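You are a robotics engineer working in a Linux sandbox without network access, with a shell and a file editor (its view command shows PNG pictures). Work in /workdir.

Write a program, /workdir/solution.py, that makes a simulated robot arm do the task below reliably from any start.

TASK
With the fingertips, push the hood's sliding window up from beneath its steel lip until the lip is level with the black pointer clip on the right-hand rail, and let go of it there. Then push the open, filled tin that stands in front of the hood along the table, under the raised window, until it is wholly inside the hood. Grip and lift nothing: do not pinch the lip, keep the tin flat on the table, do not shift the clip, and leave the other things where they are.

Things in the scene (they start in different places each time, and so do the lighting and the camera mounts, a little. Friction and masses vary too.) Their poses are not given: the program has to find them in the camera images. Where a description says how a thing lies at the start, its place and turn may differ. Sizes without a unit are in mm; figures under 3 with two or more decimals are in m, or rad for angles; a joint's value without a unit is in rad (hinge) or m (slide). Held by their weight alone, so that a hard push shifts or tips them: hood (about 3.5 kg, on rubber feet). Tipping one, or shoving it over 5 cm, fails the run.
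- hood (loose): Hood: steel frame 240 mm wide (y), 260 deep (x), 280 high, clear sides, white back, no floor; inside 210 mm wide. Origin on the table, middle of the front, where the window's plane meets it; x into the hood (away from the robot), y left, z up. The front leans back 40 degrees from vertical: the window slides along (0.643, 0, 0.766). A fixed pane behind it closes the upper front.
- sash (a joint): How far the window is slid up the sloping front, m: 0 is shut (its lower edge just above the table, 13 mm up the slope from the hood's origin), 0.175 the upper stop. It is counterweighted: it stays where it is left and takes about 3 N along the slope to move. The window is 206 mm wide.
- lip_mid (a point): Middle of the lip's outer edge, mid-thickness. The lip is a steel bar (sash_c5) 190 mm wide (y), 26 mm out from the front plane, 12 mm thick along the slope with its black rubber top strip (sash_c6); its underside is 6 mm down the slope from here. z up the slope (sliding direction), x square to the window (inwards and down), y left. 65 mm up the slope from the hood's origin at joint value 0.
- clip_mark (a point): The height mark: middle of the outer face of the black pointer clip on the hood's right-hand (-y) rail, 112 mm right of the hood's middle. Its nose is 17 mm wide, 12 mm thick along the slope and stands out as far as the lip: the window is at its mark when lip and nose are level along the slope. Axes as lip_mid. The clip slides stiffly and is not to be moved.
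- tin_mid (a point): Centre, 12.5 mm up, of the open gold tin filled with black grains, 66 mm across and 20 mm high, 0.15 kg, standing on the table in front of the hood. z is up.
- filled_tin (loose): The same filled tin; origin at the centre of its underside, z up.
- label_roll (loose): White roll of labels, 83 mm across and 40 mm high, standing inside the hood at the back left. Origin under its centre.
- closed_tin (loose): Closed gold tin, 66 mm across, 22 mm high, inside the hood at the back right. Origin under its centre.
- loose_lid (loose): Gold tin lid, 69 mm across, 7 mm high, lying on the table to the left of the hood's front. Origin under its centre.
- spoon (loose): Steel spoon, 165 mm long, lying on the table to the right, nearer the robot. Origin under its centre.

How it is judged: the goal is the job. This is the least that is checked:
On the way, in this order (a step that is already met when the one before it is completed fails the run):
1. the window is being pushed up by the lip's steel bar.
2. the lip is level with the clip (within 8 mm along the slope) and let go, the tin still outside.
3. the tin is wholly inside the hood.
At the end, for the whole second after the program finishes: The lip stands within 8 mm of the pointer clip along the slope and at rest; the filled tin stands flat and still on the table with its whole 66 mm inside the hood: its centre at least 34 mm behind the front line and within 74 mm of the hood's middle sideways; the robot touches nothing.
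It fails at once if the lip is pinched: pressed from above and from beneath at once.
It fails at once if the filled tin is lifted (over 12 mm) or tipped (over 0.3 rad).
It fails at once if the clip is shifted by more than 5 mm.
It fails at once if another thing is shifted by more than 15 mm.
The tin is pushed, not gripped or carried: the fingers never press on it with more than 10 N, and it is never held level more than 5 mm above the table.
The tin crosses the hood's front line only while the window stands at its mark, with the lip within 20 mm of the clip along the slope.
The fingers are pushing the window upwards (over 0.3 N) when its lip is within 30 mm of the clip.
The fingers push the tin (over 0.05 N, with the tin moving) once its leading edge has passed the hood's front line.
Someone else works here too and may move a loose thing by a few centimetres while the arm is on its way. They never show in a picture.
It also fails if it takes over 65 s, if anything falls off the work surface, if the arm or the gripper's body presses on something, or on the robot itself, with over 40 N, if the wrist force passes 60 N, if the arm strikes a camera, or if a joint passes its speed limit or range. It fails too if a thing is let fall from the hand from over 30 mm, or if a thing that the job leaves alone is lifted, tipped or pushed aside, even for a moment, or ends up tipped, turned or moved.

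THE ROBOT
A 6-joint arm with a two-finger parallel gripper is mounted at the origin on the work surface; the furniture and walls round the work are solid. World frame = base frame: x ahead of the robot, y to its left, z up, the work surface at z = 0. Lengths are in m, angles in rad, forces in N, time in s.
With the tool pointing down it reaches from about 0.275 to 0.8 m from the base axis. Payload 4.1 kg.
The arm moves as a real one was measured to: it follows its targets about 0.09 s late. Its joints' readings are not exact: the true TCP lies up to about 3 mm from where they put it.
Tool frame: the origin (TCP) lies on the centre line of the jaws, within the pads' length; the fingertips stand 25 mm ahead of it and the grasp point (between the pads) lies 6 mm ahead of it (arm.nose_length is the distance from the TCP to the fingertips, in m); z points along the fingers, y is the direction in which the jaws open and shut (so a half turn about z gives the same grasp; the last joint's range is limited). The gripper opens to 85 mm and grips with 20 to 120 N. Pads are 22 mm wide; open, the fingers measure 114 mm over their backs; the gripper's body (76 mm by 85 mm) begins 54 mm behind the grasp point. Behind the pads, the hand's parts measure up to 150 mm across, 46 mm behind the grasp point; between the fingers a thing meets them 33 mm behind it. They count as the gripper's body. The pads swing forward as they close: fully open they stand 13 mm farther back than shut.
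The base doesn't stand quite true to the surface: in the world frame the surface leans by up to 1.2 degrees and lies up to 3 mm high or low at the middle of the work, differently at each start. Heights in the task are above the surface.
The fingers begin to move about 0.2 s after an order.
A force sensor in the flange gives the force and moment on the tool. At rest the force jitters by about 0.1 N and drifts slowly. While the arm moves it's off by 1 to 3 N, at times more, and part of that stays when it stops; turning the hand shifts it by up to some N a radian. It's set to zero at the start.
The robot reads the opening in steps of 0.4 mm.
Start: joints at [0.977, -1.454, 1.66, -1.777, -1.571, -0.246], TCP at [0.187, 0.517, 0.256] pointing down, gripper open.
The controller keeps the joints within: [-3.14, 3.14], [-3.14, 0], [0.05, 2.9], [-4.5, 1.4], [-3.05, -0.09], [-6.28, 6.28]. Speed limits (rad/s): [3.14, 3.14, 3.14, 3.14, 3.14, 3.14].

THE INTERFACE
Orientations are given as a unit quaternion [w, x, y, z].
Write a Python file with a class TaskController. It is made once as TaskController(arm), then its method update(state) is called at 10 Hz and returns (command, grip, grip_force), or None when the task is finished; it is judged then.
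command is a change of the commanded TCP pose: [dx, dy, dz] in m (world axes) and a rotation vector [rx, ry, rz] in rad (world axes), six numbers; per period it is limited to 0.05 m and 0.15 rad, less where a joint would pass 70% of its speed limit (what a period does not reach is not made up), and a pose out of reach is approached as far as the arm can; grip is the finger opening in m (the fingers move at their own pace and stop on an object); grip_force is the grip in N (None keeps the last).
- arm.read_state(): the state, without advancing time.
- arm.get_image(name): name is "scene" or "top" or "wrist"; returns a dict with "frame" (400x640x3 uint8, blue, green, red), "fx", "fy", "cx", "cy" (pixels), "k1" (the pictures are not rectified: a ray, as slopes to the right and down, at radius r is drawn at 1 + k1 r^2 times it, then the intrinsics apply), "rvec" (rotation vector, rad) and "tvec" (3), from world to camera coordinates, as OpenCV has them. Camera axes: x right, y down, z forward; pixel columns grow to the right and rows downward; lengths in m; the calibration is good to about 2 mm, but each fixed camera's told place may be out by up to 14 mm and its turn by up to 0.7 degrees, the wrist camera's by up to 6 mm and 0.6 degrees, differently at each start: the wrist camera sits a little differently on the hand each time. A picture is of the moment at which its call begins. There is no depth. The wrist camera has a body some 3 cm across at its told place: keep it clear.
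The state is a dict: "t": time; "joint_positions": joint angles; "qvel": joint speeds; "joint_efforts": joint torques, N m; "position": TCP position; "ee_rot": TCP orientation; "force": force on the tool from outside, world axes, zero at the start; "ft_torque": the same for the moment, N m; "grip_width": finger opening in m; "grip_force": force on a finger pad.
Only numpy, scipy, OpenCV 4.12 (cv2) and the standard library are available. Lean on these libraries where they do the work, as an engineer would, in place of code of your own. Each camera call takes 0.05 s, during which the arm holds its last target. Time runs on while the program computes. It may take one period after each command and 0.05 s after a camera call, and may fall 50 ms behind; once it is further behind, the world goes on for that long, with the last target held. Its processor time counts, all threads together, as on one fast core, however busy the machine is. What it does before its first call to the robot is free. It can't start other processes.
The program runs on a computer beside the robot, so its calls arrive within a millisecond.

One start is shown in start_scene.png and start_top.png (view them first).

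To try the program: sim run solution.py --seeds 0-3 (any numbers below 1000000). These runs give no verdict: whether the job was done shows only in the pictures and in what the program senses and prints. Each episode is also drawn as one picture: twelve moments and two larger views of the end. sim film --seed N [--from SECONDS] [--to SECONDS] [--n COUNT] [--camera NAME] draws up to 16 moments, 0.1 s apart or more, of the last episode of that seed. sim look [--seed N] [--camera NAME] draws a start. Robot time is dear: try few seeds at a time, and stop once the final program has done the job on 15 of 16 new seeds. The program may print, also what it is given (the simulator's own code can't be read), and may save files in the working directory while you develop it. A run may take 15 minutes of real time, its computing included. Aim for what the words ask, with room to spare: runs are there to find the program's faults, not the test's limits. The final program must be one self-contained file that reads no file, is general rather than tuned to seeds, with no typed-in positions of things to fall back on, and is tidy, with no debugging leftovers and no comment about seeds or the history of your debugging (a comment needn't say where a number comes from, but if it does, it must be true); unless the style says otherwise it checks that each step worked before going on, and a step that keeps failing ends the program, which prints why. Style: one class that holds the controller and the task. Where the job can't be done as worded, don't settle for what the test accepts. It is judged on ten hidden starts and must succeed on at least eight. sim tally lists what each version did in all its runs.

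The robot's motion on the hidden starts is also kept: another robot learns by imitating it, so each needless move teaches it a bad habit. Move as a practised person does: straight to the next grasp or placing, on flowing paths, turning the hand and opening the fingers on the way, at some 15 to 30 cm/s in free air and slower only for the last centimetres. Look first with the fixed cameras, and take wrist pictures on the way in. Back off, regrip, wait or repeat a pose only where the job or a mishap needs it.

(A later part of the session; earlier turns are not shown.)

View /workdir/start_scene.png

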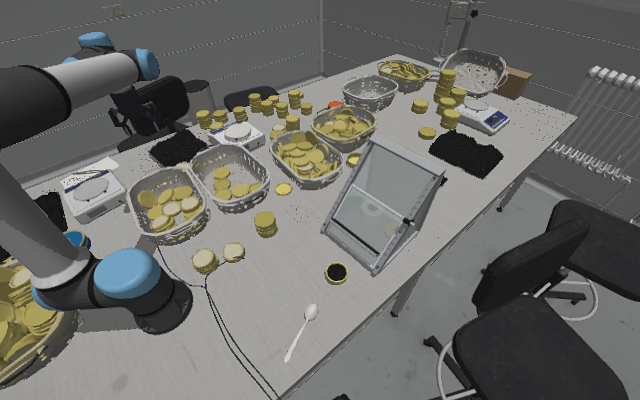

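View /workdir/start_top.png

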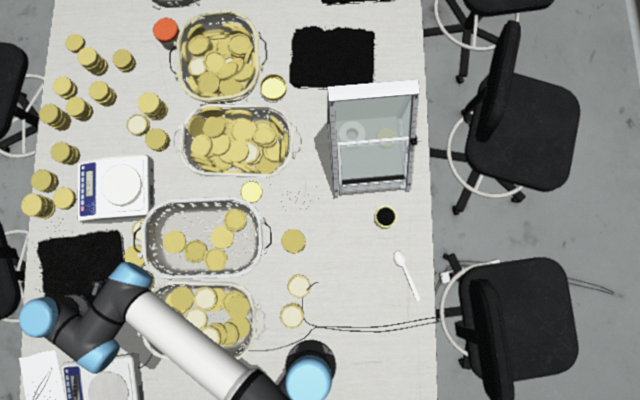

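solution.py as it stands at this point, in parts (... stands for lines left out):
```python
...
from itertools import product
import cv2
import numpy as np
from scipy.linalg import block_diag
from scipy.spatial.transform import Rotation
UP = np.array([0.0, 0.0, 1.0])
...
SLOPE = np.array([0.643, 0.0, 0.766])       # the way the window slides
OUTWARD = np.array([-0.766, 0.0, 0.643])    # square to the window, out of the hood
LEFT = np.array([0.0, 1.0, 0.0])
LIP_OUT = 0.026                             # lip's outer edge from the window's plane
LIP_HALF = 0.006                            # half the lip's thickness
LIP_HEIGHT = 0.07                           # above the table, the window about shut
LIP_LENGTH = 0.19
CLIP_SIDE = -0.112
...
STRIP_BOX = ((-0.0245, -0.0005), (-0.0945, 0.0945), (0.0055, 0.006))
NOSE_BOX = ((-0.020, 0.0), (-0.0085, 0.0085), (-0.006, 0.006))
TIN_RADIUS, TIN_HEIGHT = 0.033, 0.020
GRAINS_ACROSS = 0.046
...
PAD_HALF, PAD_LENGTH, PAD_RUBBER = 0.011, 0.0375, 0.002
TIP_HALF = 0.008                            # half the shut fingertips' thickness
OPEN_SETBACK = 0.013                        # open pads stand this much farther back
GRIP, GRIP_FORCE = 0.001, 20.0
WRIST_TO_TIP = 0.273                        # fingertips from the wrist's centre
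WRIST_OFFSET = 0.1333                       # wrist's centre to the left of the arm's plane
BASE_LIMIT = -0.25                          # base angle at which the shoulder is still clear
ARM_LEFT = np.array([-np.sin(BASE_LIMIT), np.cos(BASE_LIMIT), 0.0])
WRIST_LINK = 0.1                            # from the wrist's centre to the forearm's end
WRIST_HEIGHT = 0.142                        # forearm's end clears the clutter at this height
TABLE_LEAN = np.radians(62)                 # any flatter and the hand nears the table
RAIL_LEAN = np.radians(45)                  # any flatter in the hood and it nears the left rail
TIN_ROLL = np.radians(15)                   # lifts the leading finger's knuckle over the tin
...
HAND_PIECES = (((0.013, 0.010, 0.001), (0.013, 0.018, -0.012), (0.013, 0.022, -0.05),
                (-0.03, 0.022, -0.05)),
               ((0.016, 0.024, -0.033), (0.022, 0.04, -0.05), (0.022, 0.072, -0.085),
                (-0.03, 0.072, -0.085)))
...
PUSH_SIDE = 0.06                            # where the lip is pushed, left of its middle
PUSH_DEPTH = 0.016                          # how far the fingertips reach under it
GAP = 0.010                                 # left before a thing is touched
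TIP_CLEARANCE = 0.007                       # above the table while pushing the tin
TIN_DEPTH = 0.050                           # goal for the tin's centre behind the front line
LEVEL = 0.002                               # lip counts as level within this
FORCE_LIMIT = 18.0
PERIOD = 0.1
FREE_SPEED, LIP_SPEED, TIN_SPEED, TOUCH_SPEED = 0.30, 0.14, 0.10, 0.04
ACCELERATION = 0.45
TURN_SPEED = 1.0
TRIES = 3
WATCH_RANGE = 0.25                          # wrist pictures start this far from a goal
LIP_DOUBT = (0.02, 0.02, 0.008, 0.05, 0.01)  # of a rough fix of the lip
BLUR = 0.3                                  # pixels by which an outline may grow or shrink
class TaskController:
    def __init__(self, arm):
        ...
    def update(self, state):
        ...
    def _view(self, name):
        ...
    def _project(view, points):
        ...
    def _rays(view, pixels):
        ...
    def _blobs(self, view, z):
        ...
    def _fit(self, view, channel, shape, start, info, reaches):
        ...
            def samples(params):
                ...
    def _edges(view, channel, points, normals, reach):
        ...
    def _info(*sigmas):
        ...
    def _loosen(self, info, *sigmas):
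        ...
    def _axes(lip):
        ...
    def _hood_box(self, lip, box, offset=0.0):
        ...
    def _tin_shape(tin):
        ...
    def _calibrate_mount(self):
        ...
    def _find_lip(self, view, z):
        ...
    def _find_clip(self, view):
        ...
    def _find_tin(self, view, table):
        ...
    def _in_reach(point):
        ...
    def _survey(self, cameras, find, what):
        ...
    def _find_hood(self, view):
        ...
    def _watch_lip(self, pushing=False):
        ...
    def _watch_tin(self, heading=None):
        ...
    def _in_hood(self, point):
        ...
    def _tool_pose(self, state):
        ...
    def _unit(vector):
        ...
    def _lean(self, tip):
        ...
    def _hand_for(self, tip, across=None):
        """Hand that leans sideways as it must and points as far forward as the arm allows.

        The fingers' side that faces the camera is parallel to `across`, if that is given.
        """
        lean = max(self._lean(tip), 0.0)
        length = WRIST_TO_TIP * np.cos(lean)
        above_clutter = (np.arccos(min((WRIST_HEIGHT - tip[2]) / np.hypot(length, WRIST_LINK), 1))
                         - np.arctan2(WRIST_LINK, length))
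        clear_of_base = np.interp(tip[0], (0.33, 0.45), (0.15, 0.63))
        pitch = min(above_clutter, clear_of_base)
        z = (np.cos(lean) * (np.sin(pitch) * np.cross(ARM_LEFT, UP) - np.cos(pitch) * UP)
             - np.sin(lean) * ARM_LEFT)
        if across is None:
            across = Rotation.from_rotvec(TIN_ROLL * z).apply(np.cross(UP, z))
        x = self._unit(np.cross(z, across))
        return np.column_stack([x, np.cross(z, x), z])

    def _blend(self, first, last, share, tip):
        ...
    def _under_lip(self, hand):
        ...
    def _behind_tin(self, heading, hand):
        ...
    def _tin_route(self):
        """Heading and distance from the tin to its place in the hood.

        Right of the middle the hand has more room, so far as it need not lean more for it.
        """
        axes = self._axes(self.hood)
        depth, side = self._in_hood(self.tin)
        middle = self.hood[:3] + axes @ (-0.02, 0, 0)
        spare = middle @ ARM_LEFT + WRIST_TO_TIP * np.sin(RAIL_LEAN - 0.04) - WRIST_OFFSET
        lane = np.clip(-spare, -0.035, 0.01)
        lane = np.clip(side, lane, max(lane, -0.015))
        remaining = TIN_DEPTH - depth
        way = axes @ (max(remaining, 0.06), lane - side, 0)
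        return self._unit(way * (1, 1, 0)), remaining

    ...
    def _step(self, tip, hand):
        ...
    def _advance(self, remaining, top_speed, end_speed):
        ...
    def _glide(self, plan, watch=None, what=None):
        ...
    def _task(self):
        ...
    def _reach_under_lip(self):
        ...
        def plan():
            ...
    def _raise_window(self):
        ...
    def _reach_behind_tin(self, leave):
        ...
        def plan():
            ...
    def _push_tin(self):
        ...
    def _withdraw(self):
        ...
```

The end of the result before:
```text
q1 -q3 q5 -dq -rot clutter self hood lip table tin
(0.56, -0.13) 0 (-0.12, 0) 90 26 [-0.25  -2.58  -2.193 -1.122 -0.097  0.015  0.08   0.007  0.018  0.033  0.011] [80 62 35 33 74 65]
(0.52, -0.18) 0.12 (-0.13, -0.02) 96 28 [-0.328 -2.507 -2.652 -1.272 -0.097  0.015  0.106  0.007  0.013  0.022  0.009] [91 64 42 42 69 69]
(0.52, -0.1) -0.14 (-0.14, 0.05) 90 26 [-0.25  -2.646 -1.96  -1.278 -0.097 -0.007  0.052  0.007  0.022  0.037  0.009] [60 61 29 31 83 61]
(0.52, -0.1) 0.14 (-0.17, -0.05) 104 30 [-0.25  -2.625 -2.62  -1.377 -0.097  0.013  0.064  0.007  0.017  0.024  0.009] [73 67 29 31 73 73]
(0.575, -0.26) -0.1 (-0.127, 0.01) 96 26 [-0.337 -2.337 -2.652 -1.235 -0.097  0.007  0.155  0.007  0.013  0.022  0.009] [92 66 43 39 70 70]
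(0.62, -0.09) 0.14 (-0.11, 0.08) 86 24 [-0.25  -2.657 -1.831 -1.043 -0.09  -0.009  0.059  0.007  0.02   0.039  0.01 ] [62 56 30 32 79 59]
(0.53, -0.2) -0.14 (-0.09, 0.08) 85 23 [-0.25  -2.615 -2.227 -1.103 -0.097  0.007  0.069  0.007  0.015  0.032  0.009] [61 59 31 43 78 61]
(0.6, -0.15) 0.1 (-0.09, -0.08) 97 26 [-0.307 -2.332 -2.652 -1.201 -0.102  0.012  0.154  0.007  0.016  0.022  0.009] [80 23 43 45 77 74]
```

```bash
cd /workdir; python3 - <<'E'
m=open('mock.py').read()
i=m.index("        clut=");j=m.index("\n",i)
m=m[:i]+"        D=np.array([box(al,*b) for b in[((.33,.01,0),(.41,.09,.065)),((.12,-.01,0),(.28,.09,.05)),((.02,.155,0),(.25,.5,.12)),((.26,.14,0),(.48,.5,.12)),((.33,.115,0),(.42,.5,.12)),((.56,.06,0),(.75,.4,.12))]]);clut=D.min();k=np.unravel_index(D.argmin(),D.shape)\n        if clut<.008 and len(rows)%3==0:print('   ',len(rows),round(clut,3),k[0],k[1],al[k[1]],c.tip)"+m[j:]
open('mock.py','w').write(m)
E
python3 mock.py
```

```text
q1 -q3 q5 -dq -rot clutter self hood lip table tin
(0.56, -0.13) 0 (-0.12, 0) 90 26 [-0.25  -2.58  -2.193 -1.122 -0.097  0.015  0.08   0.007  0.018  0.033  0.011] [80 62 35 33 74 65]
(0.52, -0.18) 0.12 (-0.13, -0.02) 96 28 [-0.328 -2.507 -2.652 -1.272 -0.097  0.015  0.106  0.007  0.013  0.022  0.009] [91 64 42 42 69 69]
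    57 0.0 0 24 [0.344 0.013 0.042 0.   ] [0.34  0.001 0.045]
    60 -0.007 0 28 [0.356 0.025 0.06  0.007] [ 0.341 -0.002  0.012]
    63 -0.007 0 28 [0.362 0.022 0.059 0.007] [ 0.348 -0.006  0.01 ]
    66 -0.007 0 28 [0.377 0.014 0.058 0.007] [ 0.367 -0.018  0.011]
    69 -0.003 0 32 [0.402 0.011 0.069 0.007] [ 0.393 -0.033  0.012]
    72 -0.002 0 48 [ 0.38  -0.008  0.102  0.043] [ 0.419 -0.048  0.013]
    75 -0.001 0 48 [ 0.399 -0.018  0.097  0.043] [ 0.445 -0.063  0.014]
(0.52, -0.1) -0.14 (-0.14, 0.05) 90 26 [-0.25  -2.646 -1.96  -1.278 -0.097 -0.007  0.052  0.007  0.022  0.037  0.009] [60 61 29 31 83 61]
(0.52, -0.1) 0.14 (-0.17, -0.05) 104 30 [-0.25  -2.625 -2.62  -1.377 -0.097  0.013  0.064  0.007  0.017  0.024  0.009] [73 67 29 31 73 73]
(0.575, -0.26) -0.1 (-0.127, 0.01) 96 26 [-0.337 -2.337 -2.652 -1.235 -0.097  0.007  0.155  0.007  0.013  0.022  0.009] [92 66 43 39 70 70]
    57 -0.001 0 48 [0.394 0.022 0.107 0.043] [ 0.452 -0.002  0.023]
    60 -0.009 0 48 [0.4   0.02  0.099 0.043] [ 0.457 -0.005  0.015]
    63 -0.009 0 48 [0.415 0.014 0.099 0.043] [ 0.472 -0.012  0.015]
    66 0.004 0 48 [0.442 0.002 0.099 0.043] [ 0.498 -0.026  0.015]
(0.62, -0.09) 0.14 (-0.11, 0.08) 86 24 [-0.25  -2.657 -1.831 -1.043 -0.09  -0.009  0.059  0.007  0.02   0.039  0.01 ] [62 56 30 32 79 59]
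    60 0.008 0 48 [ 0.377 -0.025  0.102  0.043] [ 0.41  -0.075  0.016]
(0.53, -0.2) -0.14 (-0.09, 0.08) 85 23 [-0.25  -2.615 -2.227 -1.103 -0.097  0.007  0.069  0.007  0.015  0.032  0.009] [61 59 31 43 78 61]
(0.6, -0.15) 0.1 (-0.09, -0.08) 97 26 [-0.307 -2.332 -2.652 -1.201 -0.102  0.012  0.154  0.007  0.016  0.022  0.009] [80 23 43 45 77 74]
```

```bash
cd /workdir; python3 - <<'E'
s=open('solution.py').read()
def rep(a,b):
    global s
    assert s.count(a)==1,(s.count(a),a); s=s.replace(a,b)
rep("        pitch = min(above_clutter, clear_of_base)\n","""        pitch = min(above_clutter, clear_of_base)
        if across is None:
            pitch = min(pitch, 0.1 + 0.8 * lean)
""")
rep("max(lane, -0.015))","max(lane, np.interp(spare, (0.03, 0.07), (-0.015, 0.02))))")
open('solution.py','w').write(s)
E
python3 mock.py
cat > devtail.py <<'E'

import pickle, zlib, time
np.set_printoptions(precision=4, suppress=True, linewidth=200)
_Base = TaskController
class _Arm:
    def __init__(s, arm, log): s.arm, s.log, s.nose_length = arm, log, arm.nose_length
    def read_state(s): s.st = s.arm.read_state(); return s.st
    def get_image(s, n):
        im = s.arm.get_image(n); s.log.append(dict(im, name=n, st=s.st, fits=[])); return im
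class TaskController(_Base):
    def __init__(s, arm):
        s.log, s.ticks = [], []
        super().__init__(_Arm(arm, s.log))
    def _view(s, n):
        v = super()._view(n); s.log[-1]['cam'] = {k: v[k] for k in ('K', 'R', 'at', 'tip', 'hand')}; return v
    def _fit(s, view, ch, shape, start, info, reaches):
        r = super()._fit(view, ch, shape, start, info, reaches)
        s.log[-1]['fits'].append(dict(start=start.copy(), x=r[0].copy(), match=r[2], bodies=shape(r[0])))
        return r
    def update(s, st):
        t = time.process_time(); cmd = None if s.tip is None else s.tip.copy()
        out = super().update(st)
        g = s.steps.gi_yieldfrom
        s.ticks.append(dict(st=st, cmd=cmd, ph=g.__name__ if g else '', cpu=time.process_time() - t, out=out, rise=s.rise))
        if len(s.ticks) == 1: s.id = '%08x' % zlib.crc32(s.log[0]['tvec'].tobytes()); print('id', s.id)
        if out is None:
            for n in ('top', 'scene'): s._view(n)
            pickle.dump(dict(log=s.log, ticks=s.ticks), open(f'd/run_{s.id}.pkl', 'wb'))
        return out
E
cat > go.sh <<'E'
cat solution.py devtail.py > dev.py
sim run dev.py --seeds $1 | awk '/^seed [0-9]*:/{s=$2;sub(":","",s)} / id /{system("mv d/run_"$2".pkl d/r"s".pkl");next} !/printed:/{print}'
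E
cat > show.py <<'E'
import pickle,sys,cv2,numpy as np
from solution import *
np.set_printoptions(precision=1,suppress=True,linewidth=200)
D=pickle.load(open(f'd/r{sys.argv[1]}.pkl','rb'));F=[]
for i,im in enumerate(D['log']):
    print(i,im['name'],f"{im['st']['t']:.2f}",im['cam']['tip']*1e3,*[f"| {f['x']*1e3} {f['match']:.2f}" for f in im['fits']])
    v=im['cam'];f=cv2.undistort(im['frame'],v['K'],np.array([im['k1'],0,0,0]));pr=lambda b:cv2.convexHull((TaskController._project(v,b)*16).astype(np.int32))
    for q in im['fits']:
        for b in q['bodies']:cv2.polylines(f,[pr(b)],True,(0,0,255),1,cv2.LINE_AA,4)
    if im['name']=='wrist':
        for p in HAND_PIECES:cv2.polylines(f,[pr(np.vstack([p,np.multiply(p,[1,-1,1])])@v['hand'].T+v['tip'])],True,(0,200,0),1,cv2.LINE_AA,4)
    cv2.putText(f,f"{i} t={im['st']['t']:.2f}",(5,20),0,.6,(0,0,255),2);F.append(f)
if len(sys.argv)>3:
  for k in D['ticks']:
    s=k['st'];R=Rotation.from_quat(s['ee_rot'],scalar_first=True).as_matrix();tip=s['position']+.025*R[:,2]
    print(f"{s['t']:.2f} {k['ph'][:14]:14} cpu {k['cpu']*1e3:3.0f} q1 {s['joint_positions'][0]:.3f}",tip*1e3,None if k['cmd'] is None else (k['cmd']-tip)*1e3,s['force'])
idx=eval(sys.argv[2]) if len(sys.argv)>2 and sys.argv[2]!='-' else np.linspace(2,len(F)-3,12).round().astype(int)
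F=[F[i] for i in idx]
while len(F)%3:F.append(F[0]*0)
cv2.imwrite('d/s.png',np.vstack([np.hstack(F[i:i+3]) for i in range(0,len(F),3)]))
E
bash go.sh 6; python3 show.py 6 - t
```

View /workdir/d/s.png

```text
q1 -q3 q5 -dq -rot clutter self hood lip table tin
(0.56, -0.13) 0 (-0.12, 0) 91 26 [-0.25  -2.574 -2.225 -1.122 -0.097  0.024  0.082  0.007  0.018  0.034  0.009] [73 62 35 33 73 66]
(0.52, -0.18) 0.12 (-0.13, -0.02) 96 28 [-0.328 -2.507 -2.652 -1.272 -0.097  0.015  0.106  0.007  0.013  0.022  0.009] [91 64 42 42 69 69]
    57 0.006 0 24 [0.347 0.004 0.058 0.   ] [ 0.342 -0.009  0.061]
    60 -0.006 0 28 [0.354 0.016 0.066 0.007] [ 0.337 -0.009  0.017]
    63 -0.007 0 28 [0.359 0.015 0.059 0.007] [ 0.342 -0.011  0.011]
    66 -0.007 0 28 [0.37  0.013 0.059 0.007] [ 0.358 -0.016  0.011]
    69 -0.002 0 28 [0.396 0.005 0.058 0.007] [ 0.386 -0.027  0.011]
    72 0.003 0 48 [ 0.392 -0.004  0.109  0.043] [ 0.414 -0.036  0.012]
    75 0.007 0 48 [ 0.42  -0.013  0.109  0.043] [ 0.443 -0.046  0.012]
(0.52, -0.1) -0.14 (-0.14, 0.05) 90 25 [-0.25  -2.641 -1.853 -1.278 -0.097 -0.007  0.054  0.007  0.022  0.046  0.009] [61 62 29 31 83 62]
(0.52, -0.1) 0.14 (-0.17, -0.05) 104 30 [-0.25  -2.625 -2.62  -1.377 -0.097  0.013  0.064  0.007  0.017  0.024  0.009] [73 67 29 31 73 73]
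(0.575, -0.26) -0.1 (-0.127, 0.01) 96 26 [-0.337 -2.337 -2.652 -1.235 -0.097  0.007  0.155  0.007  0.013  0.022  0.009] [92 66 43 39 70 70]
(0.62, -0.09) 0.14 (-0.11, 0.08) 87 24 [-0.25  -2.392 -1.742 -1.015 -0.097  0.009  0.134  0.007  0.02   0.049  0.009] [62 62 30 32 77 62]
(0.53, -0.2) -0.14 (-0.09, 0.08) 85 23 [-0.25  -2.584 -2.226 -1.103 -0.097  0.009  0.079  0.007  0.015  0.032  0.009] [61 60 31 43 78 61]
(0.6, -0.15) 0.1 (-0.09, -0.08) 97 26 [-0.307 -2.332 -2.652 -1.201 -0.102  0.012  0.154  0.007  0.016  0.022  0.009] [80 23 43 45 77 74]
seed 6: ran (16.5 s)
  peaks (forces smoothed over 0.04 s; joint_speed as a share of its limit): {'wrist_N': 4.68, 'joint_speed': 0.31}
    Stopped at 15.1 s: the lip does not come level with the clip
seed 6 drawn, picture: /workdir/pics/film_45_6.png
1 run
0 top 0.00 [187.5 517.  231.3]
1 wrist 0.05 [187.4 517.1 231.3] | [ 0.2 -2.1  3.6] 0.66
2 wrist 2.20 [452.7  79.9 183.6] | [ 570.9 -144.8   78.1  -30.3   -3.8] 1.00 | [ 111.7 -112.    -0.1] 0.56
3 wrist 2.45 [476.5  33.1 162.3] | [ 570.  -142.8   80.4  -32.    -4. ] 0.98 | [ 110.9 -111.5   -0.7] 0.40
4 wrist 2.70 [501.1  -9.7 135.7] | [ 569.7 -142.1   82.   -33.1   -3.6] 0.93 | [ 110.4 -111.2   -1.1] 0.38
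5 wrist 2.95 [526.1 -45.7 103.6] | [ 569.8 -142.    83.1  -34.    -3.2] 0.96 | [ 110.1 -111.1   -1.6] 0.39
6 wrist 3.20 [545.5 -68.4  75.6] | [ 570.1 -142.3   83.6  -34.5   -2.3] 0.88 | [ 110.2 -111.    -1.8] 0.34
7 wrist 3.95 [568.7 -82.2  63.9] | [ 571.8 -142.4   85.4  -34.1   -3.2] 0.85 | [ 108.  -111.1   -1.8] 0.47
8 wrist 4.30 [591.7 -83.   91.1] | [ 595.1 -143.5  112.2  -33.9   -3.4] 0.90 | [  72.9 -111.7   -1.3] 0.45
9 wrist 4.65 [618.7 -83.9 123.3] | [ 622.4 -144.5  143.8  -33.8   -3.7] 0.88 | [  31.6 -112.2   -0.4] 0.85
10 wrist 5.00 [636.7 -84.4 145.1] | [ 640.8 -145.4  165.   -34.4   -4. ] 0.80 | [   2.9 -112.     0.2] 0.56
11 wrist 5.15 [637.1 -84.3 145.5] | [ 641.2 -145.4  165.3  -34.5   -4.5] 0.80 | [   2.4 -112.     0.3] 0.56
12 wrist 5.30 [637.1 -84.4 145.5] | [ 641.3 -145.4  165.2  -34.5   -4.9] 0.80 | [   2.4 -112.     0.4] 0.56
13 wrist 5.45 [637.1 -84.4 145.5] | [ 641.3 -145.5  165.1  -34.6   -5.3] 0.80 | [   2.4 -112.     0.4] 0.56
14 wrist 5.60 [637.1 -84.4 145.5] | [ 641.3 -145.5  165.1  -34.6   -5.6] 0.80 | [   2.4 -112.1    0.3] 0.56
15 wrist 5.75 [637.2 -84.4 145.5] | [ 641.3 -145.5  165.1  -34.7   -5.9] 0.80 | [   2.4 -112.1    0.4] 0.56
16 wrist 5.90 [637.1 -84.4 145.4] | [ 641.3 -145.5  165.   -34.9   -6.1] 0.80 | [   2.4 -112.1    0.4] 0.56
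17 wrist 6.05 [637.1 -84.4 145.5] | [ 641.3 -145.5  165.   -35.    -6.4] 0.80 | [   2.4 -112.1    0.3] 0.56
18 wrist 6.20 [637.1 -84.4 145.5] | [ 641.3 -145.5  165.   -35.    -6.5] 0.80 | [   2.4 -112.     0.3] 0.56
19 wrist 6.35 [637.1 -84.4 145.5] | [ 641.3 -145.5  165.   -35.    -6.6] 0.80 | [   2.4 -112.1    0.3] 0.56
20 wrist 6.50 [637.1 -84.4 145.5] | [ 641.3 -145.5  165.   -35.    -6.8] 0.80 | [   2.4 -112.     0.3] 0.56
21 wrist 6.65 [637.1 -84.4 145.5] | [ 641.3 -145.5  165.   -35.    -6.9] 0.80 | [   2.4 -112.     0.3] 0.56
22 wrist 6.80 [637.1 -84.4 145.5] | [ 641.3 -145.5  165.   -35.1   -7.1] 0.80 | [   2.4 -112.1    0.3] 0.56
23 wrist 6.95 [637.1 -84.4 145.5] | [ 641.3 -145.5  165.   -35.2   -7.2] 0.80 | [   2.4 -112.     0.3] 0.56
24 wrist 7.10 [637.1 -84.3 145.4] | [ 641.3 -145.5  164.9  -35.2   -7.3] 0.80 | [   2.4 -112.1    0.3] 0.56
25 wrist 7.25 [637.1 -84.3 145.4] | [ 641.3 -145.5  164.9  -35.2   -7.4] 0.80 | [   2.4 -112.     0.3] 0.56
26 wrist 7.40 [637.1 -84.4 145.5] | [ 641.3 -145.5  164.9  -35.2   -7.4] 0.80 | [   2.4 -112.     0.3] 0.56
27 wrist 7.55 [637.1 -84.3 145.4] | [ 641.3 -145.5  165.   -35.3   -7.5] 0.80 | [   2.4 -112.     0.3] 0.56
28 wrist 7.70 [637.1 -84.4 145.5] | [ 641.3 -145.5  164.9  -35.2   -7.6] 0.80 | [   2.4 -112.     0.3] 0.56
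29 wrist 7.85 [637.1 -84.3 145.5] | [ 641.3 -145.5  164.9  -35.3   -7.6] 0.80 | [   2.3 -112.     0.2] 0.56
30 wrist 8.00 [637.1 -84.4 145.5] | [ 641.3 -145.5  164.9  -35.2   -7.7] 0.80 | [   2.4 -112.1    0.3] 0.56
31 wrist 8.15 [637.1 -84.4 145.5] | [ 641.3 -145.5  164.9  -35.2   -7.7] 0.80 | [   2.4 -112.1    0.3] 0.56
32 wrist 8.30 [637.1 -84.4 145.5] | [ 641.3 -145.5  164.9  -35.3   -7.8] 0.80 | [   2.4 -112.     0.3] 0.56
33 wrist 8.45 [637.1 -84.4 145.5] | [ 641.3 -145.5  164.9  -35.3   -7.8] 0.80 | [   2.4 -112.     0.3] 0.56
34 wrist 8.60 [637.1 -84.4 145.5] | [ 641.3 -145.5  164.9  -35.2   -7.7] 0.80 | [   2.4 -112.     0.3] 0.56
35 wrist 8.75 [637.1 -84.4 145.5] | [ 641.3 -145.5  164.9  -35.2   -7.7] 0.80 | [   2.4 -112.1    0.3] 0.56
36 wrist 8.90 [637.1 -84.3 145.5] | [ 641.3 -145.5  164.9  -35.2   -7.7] 0.80 | [   2.4 -112.     0.3] 0.56
37 wrist 9.05 [637.1 -84.4 145.5] | [ 641.3 -145.5  164.9  -35.2   -7.6] 0.80 | [   2.4 -112.1    0.3] 0.56
38 wrist 9.20 [637.1 -84.3 145.5] | [ 641.3 -145.5  164.9  -35.3   -7.6] 0.80 | [   2.4 -112.     0.3] 0.56
39 wrist 9.35 [637.2 -84.3 145.5] | [ 641.3 -145.5  164.9  -35.3   -7.7] 0.80 | [   2.4 -112.1    0.3] 0.56
40 wrist 9.50 [637.1 -84.3 145.5] | [ 641.3 -145.5  164.9  -35.3   -7.7] 0.80 | [   2.4 -112.     0.3] 0.56
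41 wrist 9.65 [637.1 -84.4 145.5] | [ 641.3 -145.5  164.9  -35.3   -7.7] 0.80 | [   2.4 -112.     0.3] 0.56
42 wrist 9.80 [637.1 -84.4 145.5] | [ 641.3 -145.5  164.9  -35.2   -7.7] 0.80 | [   2.4 -112.     0.3] 0.56
43 wrist 9.95 [637.1 -84.4 145.5] | [ 641.3 -145.5  164.9  -35.3   -7.7] 0.80 | [   2.3 -112.     0.2] 0.56
44 wrist 10.10 [637.1 -84.4 145.5] | [ 641.3 -145.5  164.9  -35.3   -7.7] 0.80 | [   2.4 -112.     0.3] 0.56
45 wrist 10.25 [637.1 -84.3 145.4] | [ 641.3 -145.5  164.9  -35.2   -7.6] 0.80 | [   2.4 -112.     0.3] 0.56
46 wrist 10.40 [637.2 -84.3 145.5] | [ 641.3 -145.5  164.9  -35.2   -7.6] 0.80 | [   2.4 -112.1    0.3] 0.56
47 wrist 10.55 [637.1 -84.3 145.4] | [ 641.3 -145.5  164.9  -35.2   -7.7] 0.80 | [   2.4 -112.     0.3] 0.56
48 wrist 10.70 [637.1 -84.3 145.4] | [ 641.3 -145.5  164.9  -35.2   -7.7] 0.80 | [   2.4 -112.     0.3] 0.56
49 wrist 10.85 [637.1 -84.4 145.5] | [ 641.3 -145.5  164.8  -35.3   -7.6] 0.80 | [   2.4 -112.1    0.3] 0.56
50 wrist 11.00 [637.1 -84.3 145.4] | [ 641.3 -145.5  164.9  -35.3   -7.7] 0.80 | [   2.4 -112.     0.3] 0.56
51 wrist 11.15 [637.1 -84.4 145.5] | [ 641.3 -145.5  164.9  -35.2   -7.6] 0.80 | [   2.4 -112.     0.3] 0.56
52 wrist 11.30 [637.1 -84.4 145.4] | [ 641.3 -145.5  164.9  -35.3   -7.7] 0.80 | [   2.4 -112.1    0.3] 0.56
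53 wrist 11.45 [637.1 -84.4 145.5] | [ 641.3 -145.5  164.9  -35.2   -7.7] 0.80 | [   2.4 -112.     0.3] 0.56
54 wrist 11.60 [637.1 -84.4 145.5] | [ 641.3 -145.5  164.8  -35.3   -7.8] 0.80 | [   2.4 -112.1    0.3] 0.56
55 wrist 11.75 [637.1 -84.3 145.5] | [ 641.3 -145.5  164.9  -35.3   -7.8] 0.80 | [   2.4 -112.     0.3] 0.56
56 wrist 11.90 [637.1 -84.4 145.5] | [ 641.3 -145.5  164.9  -35.3   -7.8] 0.80 | [   2.4 -112.1    0.3] 0.56
57 wrist 12.05 [637.1 -84.4 145.4] | [ 641.3 -145.5  164.9  -35.2   -7.8] 0.80 | [   2.4 -112.     0.3] 0.56
58 wrist 12.20 [637.1 -84.4 145.5] | [ 641.3 -145.5  164.9  -35.2   -7.8] 0.80 | [   2.4 -112.1    0.3] 0.56
59 wrist 12.35 [637.1 -84.4 145.4] | [ 641.3 -145.5  164.9  -35.3   -7.7] 0.80 | [   2.4 -112.     0.3] 0.56
60 wrist 12.50 [637.1 -84.4 145.5] | [ 641.3 -145.5  164.9  -35.3   -7.8] 0.80 | [   2.4 -112.     0.3] 0.56
61 wrist 12.65 [637.1 -84.4 145.4] | [ 641.3 -145.5  164.9  -35.3   -7.8] 0.80 | [   2.3 -112.     0.2] 0.56
62 wrist 12.80 [637.1 -84.3 145.5] | [ 641.3 -145.5  164.9  -35.3   -7.8] 0.80 | [   2.4 -112.     0.3] 0.56
63 wrist 12.95 [637.1 -84.4 145.4] | [ 641.3 -145.5  164.9  -35.3   -7.9] 0.80 | [   2.4 -112.     0.3] 0.56
64 wrist 13.10 [637.1 -84.3 145.5] | [ 641.3 -145.5  164.9  -35.3   -7.8] 0.80 | [   2.4 -112.     0.3] 0.56
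65 wrist 13.25 [637.1 -84.3 145.5] | [ 641.3 -145.5  164.9  -35.3   -7.8] 0.80 | [   2.4 -112.1    0.3] 0.56
66 wrist 13.40 [637.1 -84.4 145.5] | [ 641.3 -145.5  164.9  -35.3   -7.8] 0.80 | [   2.4 -112.     0.3] 0.56
67 wrist 13.55 [637.1 -84.4 145.5] | [ 641.3 -145.5  164.9  -35.2   -7.7] 0.80 | [   2.4 -112.1    0.3] 0.56
68 wrist 13.70 [637.1 -84.3 145.5] | [ 641.3 -145.5  164.9  -35.3   -7.8] 0.80 | [   2.4 -112.     0.2] 0.56
69 wrist 13.85 [637.1 -84.4 145.5] | [ 641.3 -145.5  164.9  -35.3   -7.9] 0.80 | [   2.3 -112.     0.2] 0.56
70 wrist 14.00 [637.1 -84.4 145.4] | [ 641.3 -145.5  164.8  -35.3   -7.8] 0.80 | [   2.4 -112.1    0.3] 0.56
71 wrist 14.15 [637.1 -84.4 145.5] | [ 641.3 -145.5  164.9  -35.2   -7.8] 0.80 | [   2.4 -112.1    0.3] 0.56
72 wrist 14.30 [637.1 -84.3 145.5] | [ 641.3 -145.5  164.9  -35.2   -7.8] 0.80 | [   2.4 -112.     0.3] 0.56
73 wrist 14.45 [637.1 -84.4 145.5] | [ 641.3 -145.5  164.9  -35.2   -7.8] 0.80 | [   2.4 -112.     0.3] 0.56
74 wrist 14.60 [637.1 -84.3 145.4] | [ 641.3 -145.5  164.9  -35.2   -7.8] 0.80 | [   2.4 -112.     0.3] 0.56
75 wrist 14.75 [637.1 -84.4 145.4] | [ 641.3 -145.5  164.9  -35.2   -7.8] 0.80 | [   2.4 -112.     0.3] 0.56
76 wrist 14.90 [637.1 -84.4 145.5] | [ 641.3 -145.5  164.9  -35.3   -7.9] 0.80 | [   2.4 -112.     0.3] 0.56
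77 wrist 15.05 [637.1 -84.4 145.5] | [ 641.3 -145.5  164.9  -35.3   -7.8] 0.80 | [   2.4 -112.     0.3] 0.56
78 top 15.10 [637.1 -84.3 145.5]
79 scene 15.15 [637.1 -84.4 145.5]
0.00 _reach_under_l cpu 272 q1 0.977 [187.5 517.  231.3] None [0. 0. 0.]
0.20 _reach_under_l cpu   4 q1 0.975 [188.2 516.1 231.4] [ 2.  -2.6  0.4] [-0.8  0.7 -0.1]
0.30 _reach_under_l cpu   4 q1 0.965 [191.3 511.9 232. ] [ 4.3 -5.5  0.9] [-0.8  0.2  0.1]
0.40 _reach_under_l cpu   7 q1 0.949 [197.3 504.2 233.1] [ 6.4 -8.5  1.2] [-0.2  0.9 -0.2]
0.50 _reach_under_l cpu   3 q1 0.927 [205.8 492.9 234.6] [  8.5 -11.7   1.5] [-0.5  0.7  0.3]
0.60 _reach_under_l cpu   0 q1 0.899 [216.9 477.9 236.4] [ 10.5 -14.8   1.6] [0.2 1.  0.2]
0.70 _reach_under_l cpu   3 q1 0.862 [230.5 459.  238.3] [ 12.4 -18.    1.5] [0.1 0.6 0.5]
0.80 _reach_under_l cpu   4 q1 0.818 [246.2 436.7 239.9] [ 13.6 -20.5   1.2] [-0.7  0.1  0.8]
0.90 _reach_under_l cpu   3 q1 0.769 [262.8 412.2 241.2] [ 13.4 -21.1   0.6] [0.9 0.1 0. ]
1.00 _reach_under_l cpu   5 q1 0.717 [279.2 387.1 241.8] [ 13.1 -21.3  -0. ] [0.6 0.6 0.6]
1.10 _reach_under_l cpu   3 q1 0.664 [295.3 361.8 241.7] [ 12.8 -21.5  -0.6] [ 0.8 -0.2  0.3]
1.20 _reach_under_l cpu   4 q1 0.609 [311.  336.3 240.8] [ 12.5 -21.7  -1.2] [ 1.7 -0.   1.5]
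1.30 _reach_under_l cpu   3 q1 0.553 [326.3 310.6 239.2] [ 12.2 -21.8  -1.9] [ 2.4 -0.3  0.6]
1.40 _reach_under_l cpu   3 q1 0.496 [341.4 284.8 236.8] [ 12.  -21.9  -2.6] [ 1.2 -0.8  0.7]
1.50 _reach_under_l cpu   4 q1 0.438 [356.2 258.9 233.5] [ 11.7 -21.9  -3.3] [ 0.4 -1.7  0.9]
1.60 _reach_under_l cpu   2 q1 0.379 [370.6 233.  229.4] [ 11.5 -22.   -4. ] [ 0.8 -2.   1.8]
1.70 _reach_under_l cpu   3 q1 0.320 [384.8 207.  224.3] [ 11.2 -22.   -4.8] [ 1.3 -1.3  0.9]
1.80 _reach_under_l cpu   3 q1 0.262 [398.8 181.2 218.3] [ 11.  -21.9  -5.6] [ 2.3 -1.1  1.4]
1.90 _reach_under_l cpu   3 q1 0.203 [412.5 155.4 211.2] [ 10.8 -21.7  -6.4] [ 1.7 -1.6  1.2]
2.00 _reach_under_l cpu   2 q1 0.146 [426.  129.9 203.2] [ 10.7 -21.5  -7.4] [ 2.7 -2.2  1.5]
2.10 _reach_under_l cpu   4 q1 0.090 [439.4 104.7 193.9] [ 10.6 -21.1  -8.4] [ 1.8 -1.9  1.8]
2.20 _reach_under_l cpu 135 q1 0.037 [452.7  79.9 183.6] [ 10.5 -20.7  -9.5] [ 2.1 -2.4  0.8]
2.35 _reach_under_l cpu   3 q1 -0.019 [466.   53.7 171.8] [  7.7 -17.1  -7.2] [ 1.9 -1.4  2.9]
2.45 _reach_under_l cpu  92 q1 -0.062 [476.5  33.1 162.3] [  9.3 -18.8 -10.4] [ 1.7 -3.   2.7]
2.60 _reach_under_l cpu   4 q1 -0.110 [489.4   9.2 148.6] [  8.8 -15.9 -10.4] [ 2.  -2.8  4.1]
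2.70 _reach_under_l cpu  94 q1 -0.145 [501.1  -9.7 135.7] [ 10.  -16.7 -13.4] [ 2.3 -3.   2.8]
2.85 _reach_under_l cpu   4 q1 -0.182 [514.6 -30.7 118.3] [  9.3 -13.1 -12.3] [ 1.4 -3.1  3.7]
2.95 _reach_under_l cpu  89 q1 -0.204 [526.1 -45.7 103.6] [  9.  -11.8 -13.8] [ 1.6 -4.4  2. ]
3.10 _reach_under_l cpu   4 q1 -0.222 [537.4 -59.9  86.7] [ 7.  -7.6 -9.6] [ 1.9 -3.2  3.9]
3.20 _reach_under_l cpu 117 q1 -0.232 [545.5 -68.4  75.6] [ 6.  -6.2 -9.5] [ 2.8 -3.7  3.5]
3.35 _reach_under_l cpu   2 q1 -0.241 [552.7 -75.6  64.1] [ 4.2 -3.7 -5.5] [ 2.1 -3.8  3.5]
3.45 _reach_under_l cpu   3 q1 -0.247 [557.1 -79.5  58.1] [ 2.7 -2.3 -4.1] [ 2.3 -4.5  3.2]
3.55 _raise_window  cpu   1 q1 -0.251 [559.3 -81.5  54.3] [ 0.7 -0.4 -0.7] [ 2.6 -5.1  2.3]
3.65 _raise_window  cpu   2 q1 -0.251 [560.5 -81.9  54.4] [ 2.  -0.2  2.4] [ 1.9 -4.7  2.1]
3.75 _raise_window  cpu   0 q1 -0.250 [562.9 -82.   57.1] [ 2.2 -0.1  2.7] [ 2.  -5.   2.3]
3.85 _raise_window  cpu   0 q1 -0.249 [565.5 -82.2  60.3] [ 2.2 -0.1  2.6] [ 1.9 -4.5  1.7]
3.95 _raise_window  cpu  88 q1 -0.247 [568.7 -82.2  63.9] [ 4.5 -0.2  5.5] [-0.2 -4.5 -0.9]
4.10 _raise_window  cpu   0 q1 -0.244 [574.9 -82.4  71.2] [ 6.6 -0.2  8.1] [-0.5 -5.8 -1.6]
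4.20 _raise_window  cpu   0 q1 -0.240 [582.8 -82.7  80.4] [ 7.8 -0.2  9.6] [ 1.7 -5.9 -1.9]
4.30 _raise_window  cpu  77 q1 -0.236 [591.7 -83.   91.1] [ 7.8 -0.1  9.7] [ 1.  -5.6 -1.4]
4.45 _raise_window  cpu   1 q1 -0.231 [601.4 -83.3 102.8] [ 7.1 -0.2  8.8] [ 0.2 -5.6 -2.3]
4.55 _raise_window  cpu   0 q1 -0.228 [609.7 -83.6 112.6] [ 7.8 -0.1  9.6] [ 0.4 -6.2 -1.6]
4.65 _raise_window  cpu  88 q1 -0.224 [618.7 -83.9 123.3] [ 7.8 -0.1  9.7] [ 0.9 -6.4 -1.4]
4.80 _raise_window  cpu   0 q1 -0.220 [627.9 -84.1 134.3] [ 5.5 -0.1  6.9] [ 0.8 -6.2 -1.5]
4.90 _raise_window  cpu   0 q1 -0.218 [633.5 -84.3 141.1] [ 3.8 -0.   4.8] [ 1.5 -5.4 -1.1]
5.00 _raise_window  cpu  89 q1 -0.217 [636.7 -84.4 145.1] [0.6 0.1 0.8] [ 1.8 -5.7 -0.1]
5.15 _raise_window  cpu 102 q1 -0.217 [637.1 -84.3 145.5] [0.2 0.  0.4] [ 1.  -5.6 -0.5]
5.30 _raise_window  cpu  92 q1 -0.217 [637.1 -84.4 145.5] [0.2 0.1 0.4] [ 1.  -5.7 -0.1]
5.45 _raise_window  cpu 132 q1 -0.217 [637.1 -84.4 145.5] [0.2 0.1 0.4] [ 1.  -5.8 -0.2]
5.60 _raise_window  cpu 109 q1 -0.217 [637.1 -84.4 145.5] [0.2 0.1 0.4] [ 0.8 -5.7 -0.3]
5.75 _raise_window  cpu  87 q1 -0.217 [637.2 -84.4 145.5] [0.2 0.1 0.4] [ 1.  -5.7 -0.2]
5.90 _raise_window  cpu  82 q1 -0.217 [637.1 -84.4 145.4] [0.2 0.1 0.5] [ 0.9 -5.7 -0.3]
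6.05 _raise_window  cpu  85 q1 -0.217 [637.1 -84.4 145.5] [0.2 0.1 0.4] [ 0.9 -5.8 -0. ]
6.20 _raise_window  cpu  89 q1 -0.217 [637.1 -84.4 145.5] [0.2 0.1 0.4] [ 1.  -5.7 -0.1]
6.35 _raise_window  cpu 102 q1 -0.217 [637.1 -84.4 145.5] [0.2 0.1 0.4] [ 1.1 -5.8 -0.2]
6.50 _raise_window  cpu  90 q1 -0.217 [637.1 -84.4 145.5] [0.2 0.1 0.4] [ 0.9 -5.8 -0.3]
6.65 _raise_window  cpu  90 q1 -0.217 [637.1 -84.4 145.5] [0.2 0.1 0.4] [ 1.  -5.9 -0.3]
6.80 _raise_window  cpu  85 q1 -0.217 [637.1 -84.4 145.5] [0.2 0.1 0.4] [ 0.9 -5.8 -0.3]
6.95 _raise_window  cpu 113 q1 -0.217 [637.1 -84.4 145.5] [0.2 0.1 0.4] [ 0.9 -5.7 -0.1]
7.10 _raise_window  cpu  84 q1 -0.217 [637.1 -84.3 145.4] [0.2 0.  0.5] [ 0.9 -5.8 -0.2]
7.25 _raise_window  cpu  78 q1 -0.217 [637.1 -84.3 145.4] [0.2 0.  0.4] [ 1.  -5.7 -0.2]
7.40 _raise_window  cpu  81 q1 -0.217 [637.1 -84.4 145.5] [0.2 0.1 0.4] [ 1.1 -5.8 -0.1]
7.55 _raise_window  cpu  88 q1 -0.217 [637.1 -84.3 145.4] [0.2 0.  0.5] [ 1.1 -5.8 -0.3]
7.70 _raise_window  cpu 101 q1 -0.217 [637.1 -84.4 145.5] [0.2 0.1 0.4] [ 1.  -5.7 -0. ]
7.85 _raise_window  cpu  92 q1 -0.217 [637.1 -84.3 145.5] [0.2 0.  0.4] [ 1.  -5.6 -0.1]
8.00 _raise_window  cpu  88 q1 -0.217 [637.1 -84.4 145.5] [0.2 0.1 0.4] [ 1.1 -5.9 -0.1]
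8.15 _raise_window  cpu  99 q1 -0.217 [637.1 -84.4 145.5] [0.3 0.1 0.4] [ 1.  -5.7 -0. ]
8.30 _raise_window  cpu  88 q1 -0.217 [637.1 -84.4 145.5] [0.2 0.1 0.4] [ 1.  -5.7 -0.2]
8.45 _raise_window  cpu  83 q1 -0.217 [637.1 -84.4 145.5] [0.2 0.1 0.4] [ 1.1 -5.7 -0. ]
8.60 _raise_window  cpu  83 q1 -0.217 [637.1 -84.4 145.5] [0.3 0.1 0.4] [ 1.  -5.7 -0.1]
8.75 _raise_window  cpu  89 q1 -0.217 [637.1 -84.4 145.5] [0.3 0.1 0.4] [ 1.  -5.8 -0. ]
8.90 _raise_window  cpu 100 q1 -0.217 [637.1 -84.3 145.5] [0.2 0.  0.4] [ 1.  -5.8 -0.1]
9.05 _raise_window  cpu  86 q1 -0.217 [637.1 -84.4 145.5] [0.2 0.1 0.4] [ 1.  -5.8  0. ]
9.20 _raise_window  cpu  88 q1 -0.217 [637.1 -84.3 145.5] [0.2 0.  0.4] [ 0.9 -5.7 -0.2]
9.35 _raise_window  cpu  92 q1 -0.217 [637.2 -84.3 145.5] [0.2 0.  0.4] [ 1.1 -5.7 -0.3]
9.50 _raise_window  cpu  86 q1 -0.217 [637.1 -84.3 145.5] [0.2 0.  0.4] [ 1.2 -6.  -0. ]
9.65 _raise_window  cpu  88 q1 -0.217 [637.1 -84.4 145.5] [0.2 0.1 0.4] [ 1.  -5.6 -0.2]
9.80 _raise_window  cpu  87 q1 -0.217 [637.1 -84.4 145.5] [0.2 0.1 0.4] [ 1.2 -5.9 -0.1]
9.95 _raise_window  cpu  86 q1 -0.217 [637.1 -84.4 145.5] [0.3 0.1 0.4] [ 1.1 -5.8 -0.2]
10.10 _raise_window  cpu 105 q1 -0.217 [637.1 -84.4 145.5] [0.2 0.1 0.4] [ 1.  -5.7 -0.1]
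10.25 _raise_window  cpu 119 q1 -0.217 [637.1 -84.3 145.4] [0.2 0.  0.4] [ 0.9 -5.7 -0.2]
10.40 _raise_window  cpu  83 q1 -0.217 [637.2 -84.3 145.5] [0.2 0.1 0.4] [ 1.  -5.7  0.1]
10.55 _raise_window  cpu  80 q1 -0.217 [637.1 -84.3 145.4] [0.2 0.  0.5] [ 1.  -5.7 -0. ]
10.70 _raise_window  cpu  81 q1 -0.217 [637.1 -84.3 145.4] [0.2 0.  0.5] [ 1.  -5.6 -0. ]
10.85 _raise_window  cpu  87 q1 -0.217 [637.1 -84.4 145.5] [0.2 0.1 0.4] [ 1.  -5.7 -0. ]
11.00 _raise_window  cpu  95 q1 -0.217 [637.1 -84.3 145.4] [0.2 0.  0.4] [ 1.  -5.9  0.1]
11.15 _raise_window  cpu  81 q1 -0.217 [637.1 -84.4 145.5] [0.2 0.1 0.4] [ 0.9 -5.8 -0.2]
11.30 _raise_window  cpu  82 q1 -0.217 [637.1 -84.4 145.4] [0.2 0.1 0.5] [ 0.9 -5.7 -0.1]
11.45 _raise_window  cpu  79 q1 -0.217 [637.1 -84.4 145.5] [0.2 0.1 0.4] [ 1.  -6.  -0.2]
11.60 _raise_window  cpu  81 q1 -0.217 [637.1 -84.4 145.5] [0.2 0.1 0.4] [ 0.8 -5.6 -0.2]
11.75 _raise_window  cpu  80 q1 -0.217 [637.1 -84.3 145.5] [0.3 0.  0.4] [ 1.  -5.7  0. ]
11.90 _raise_window  cpu  85 q1 -0.217 [637.1 -84.4 145.5] [0.2 0.1 0.4] [ 0.9 -5.6 -0.2]
12.05 _raise_window  cpu  84 q1 -0.217 [637.1 -84.4 145.4] [0.3 0.1 0.5] [ 1.1 -5.6 -0.1]
12.20 _raise_window  cpu  87 q1 -0.217 [637.1 -84.4 145.5] [0.2 0.1 0.4] [ 1.  -5.7 -0.2]
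12.35 _raise_window  cpu  77 q1 -0.217 [637.1 -84.4 145.4] [0.3 0.1 0.5] [ 1.  -5.8 -0.1]
12.50 _raise_window  cpu  81 q1 -0.217 [637.1 -84.4 145.5] [0.3 0.1 0.4] [ 1.  -5.7 -0. ]
12.65 _raise_window  cpu  85 q1 -0.217 [637.1 -84.4 145.4] [0.3 0.1 0.5] [ 1.  -5.8  0. ]
12.80 _raise_window  cpu  88 q1 -0.217 [637.1 -84.3 145.5] [0.2 0.  0.4] [ 0.9 -5.8 -0.1]
12.95 _raise_window  cpu  81 q1 -0.217 [637.1 -84.4 145.4] [0.3 0.1 0.5] [ 1.  -5.8 -0.1]
13.10 _raise_window  cpu  80 q1 -0.217 [637.1 -84.3 145.5] [0.2 0.  0.4] [ 1.1 -5.9 -0.1]
13.25 _raise_window  cpu  85 q1 -0.217 [637.1 -84.3 145.5] [0.2 0.  0.4] [ 0.8 -5.8 -0.3]
13.40 _raise_window  cpu  86 q1 -0.217 [637.1 -84.4 145.5] [0.2 0.1 0.4] [ 1.1 -5.7 -0.3]
13.55 _raise_window  cpu  88 q1 -0.217 [637.1 -84.4 145.5] [0.2 0.1 0.4] [ 0.8 -5.9 -0.2]
13.70 _raise_window  cpu  81 q1 -0.217 [637.1 -84.3 145.5] [0.2 0.  0.4] [ 1.  -5.8 -0.2]
13.85 _raise_window  cpu  81 q1 -0.217 [637.1 -84.4 145.5] [0.2 0.1 0.4] [ 0.9 -5.7 -0.2]
14.00 _raise_window  cpu  77 q1 -0.217 [637.1 -84.4 145.4] [0.2 0.1 0.4] [ 1.  -5.8 -0.3]
14.15 _raise_window  cpu  74 q1 -0.217 [637.1 -84.4 145.5] [0.2 0.1 0.4] [ 1.  -5.8 -0. ]
14.30 _raise_window  cpu  82 q1 -0.217 [637.1 -84.3 145.5] [0.2 0.  0.4] [ 1.  -5.8 -0.1]
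14.45 _raise_window  cpu  75 q1 -0.217 [637.1 -84.4 145.5] [0.3 0.1 0.4] [ 1.  -5.7 -0.2]
14.60 _raise_window  cpu  84 q1 -0.217 [637.1 -84.3 145.4] [0.2 0.  0.5] [ 0.9 -5.7 -0.3]
14.75 _raise_window  cpu  83 q1 -0.217 [637.1 -84.4 145.4] [0.3 0.1 0.5] [ 0.8 -5.7 -0.1]
14.90 _raise_window  cpu  82 q1 -0.217 [637.1 -84.4 145.5] [0.2 0.1 0.4] [ 0.8 -5.5  0.1]
15.05                cpu  80 q1 -0.217 [637.1 -84.4 145.5] [0.2 0.1 0.4] [ 1.1 -6.  -0.1]
```

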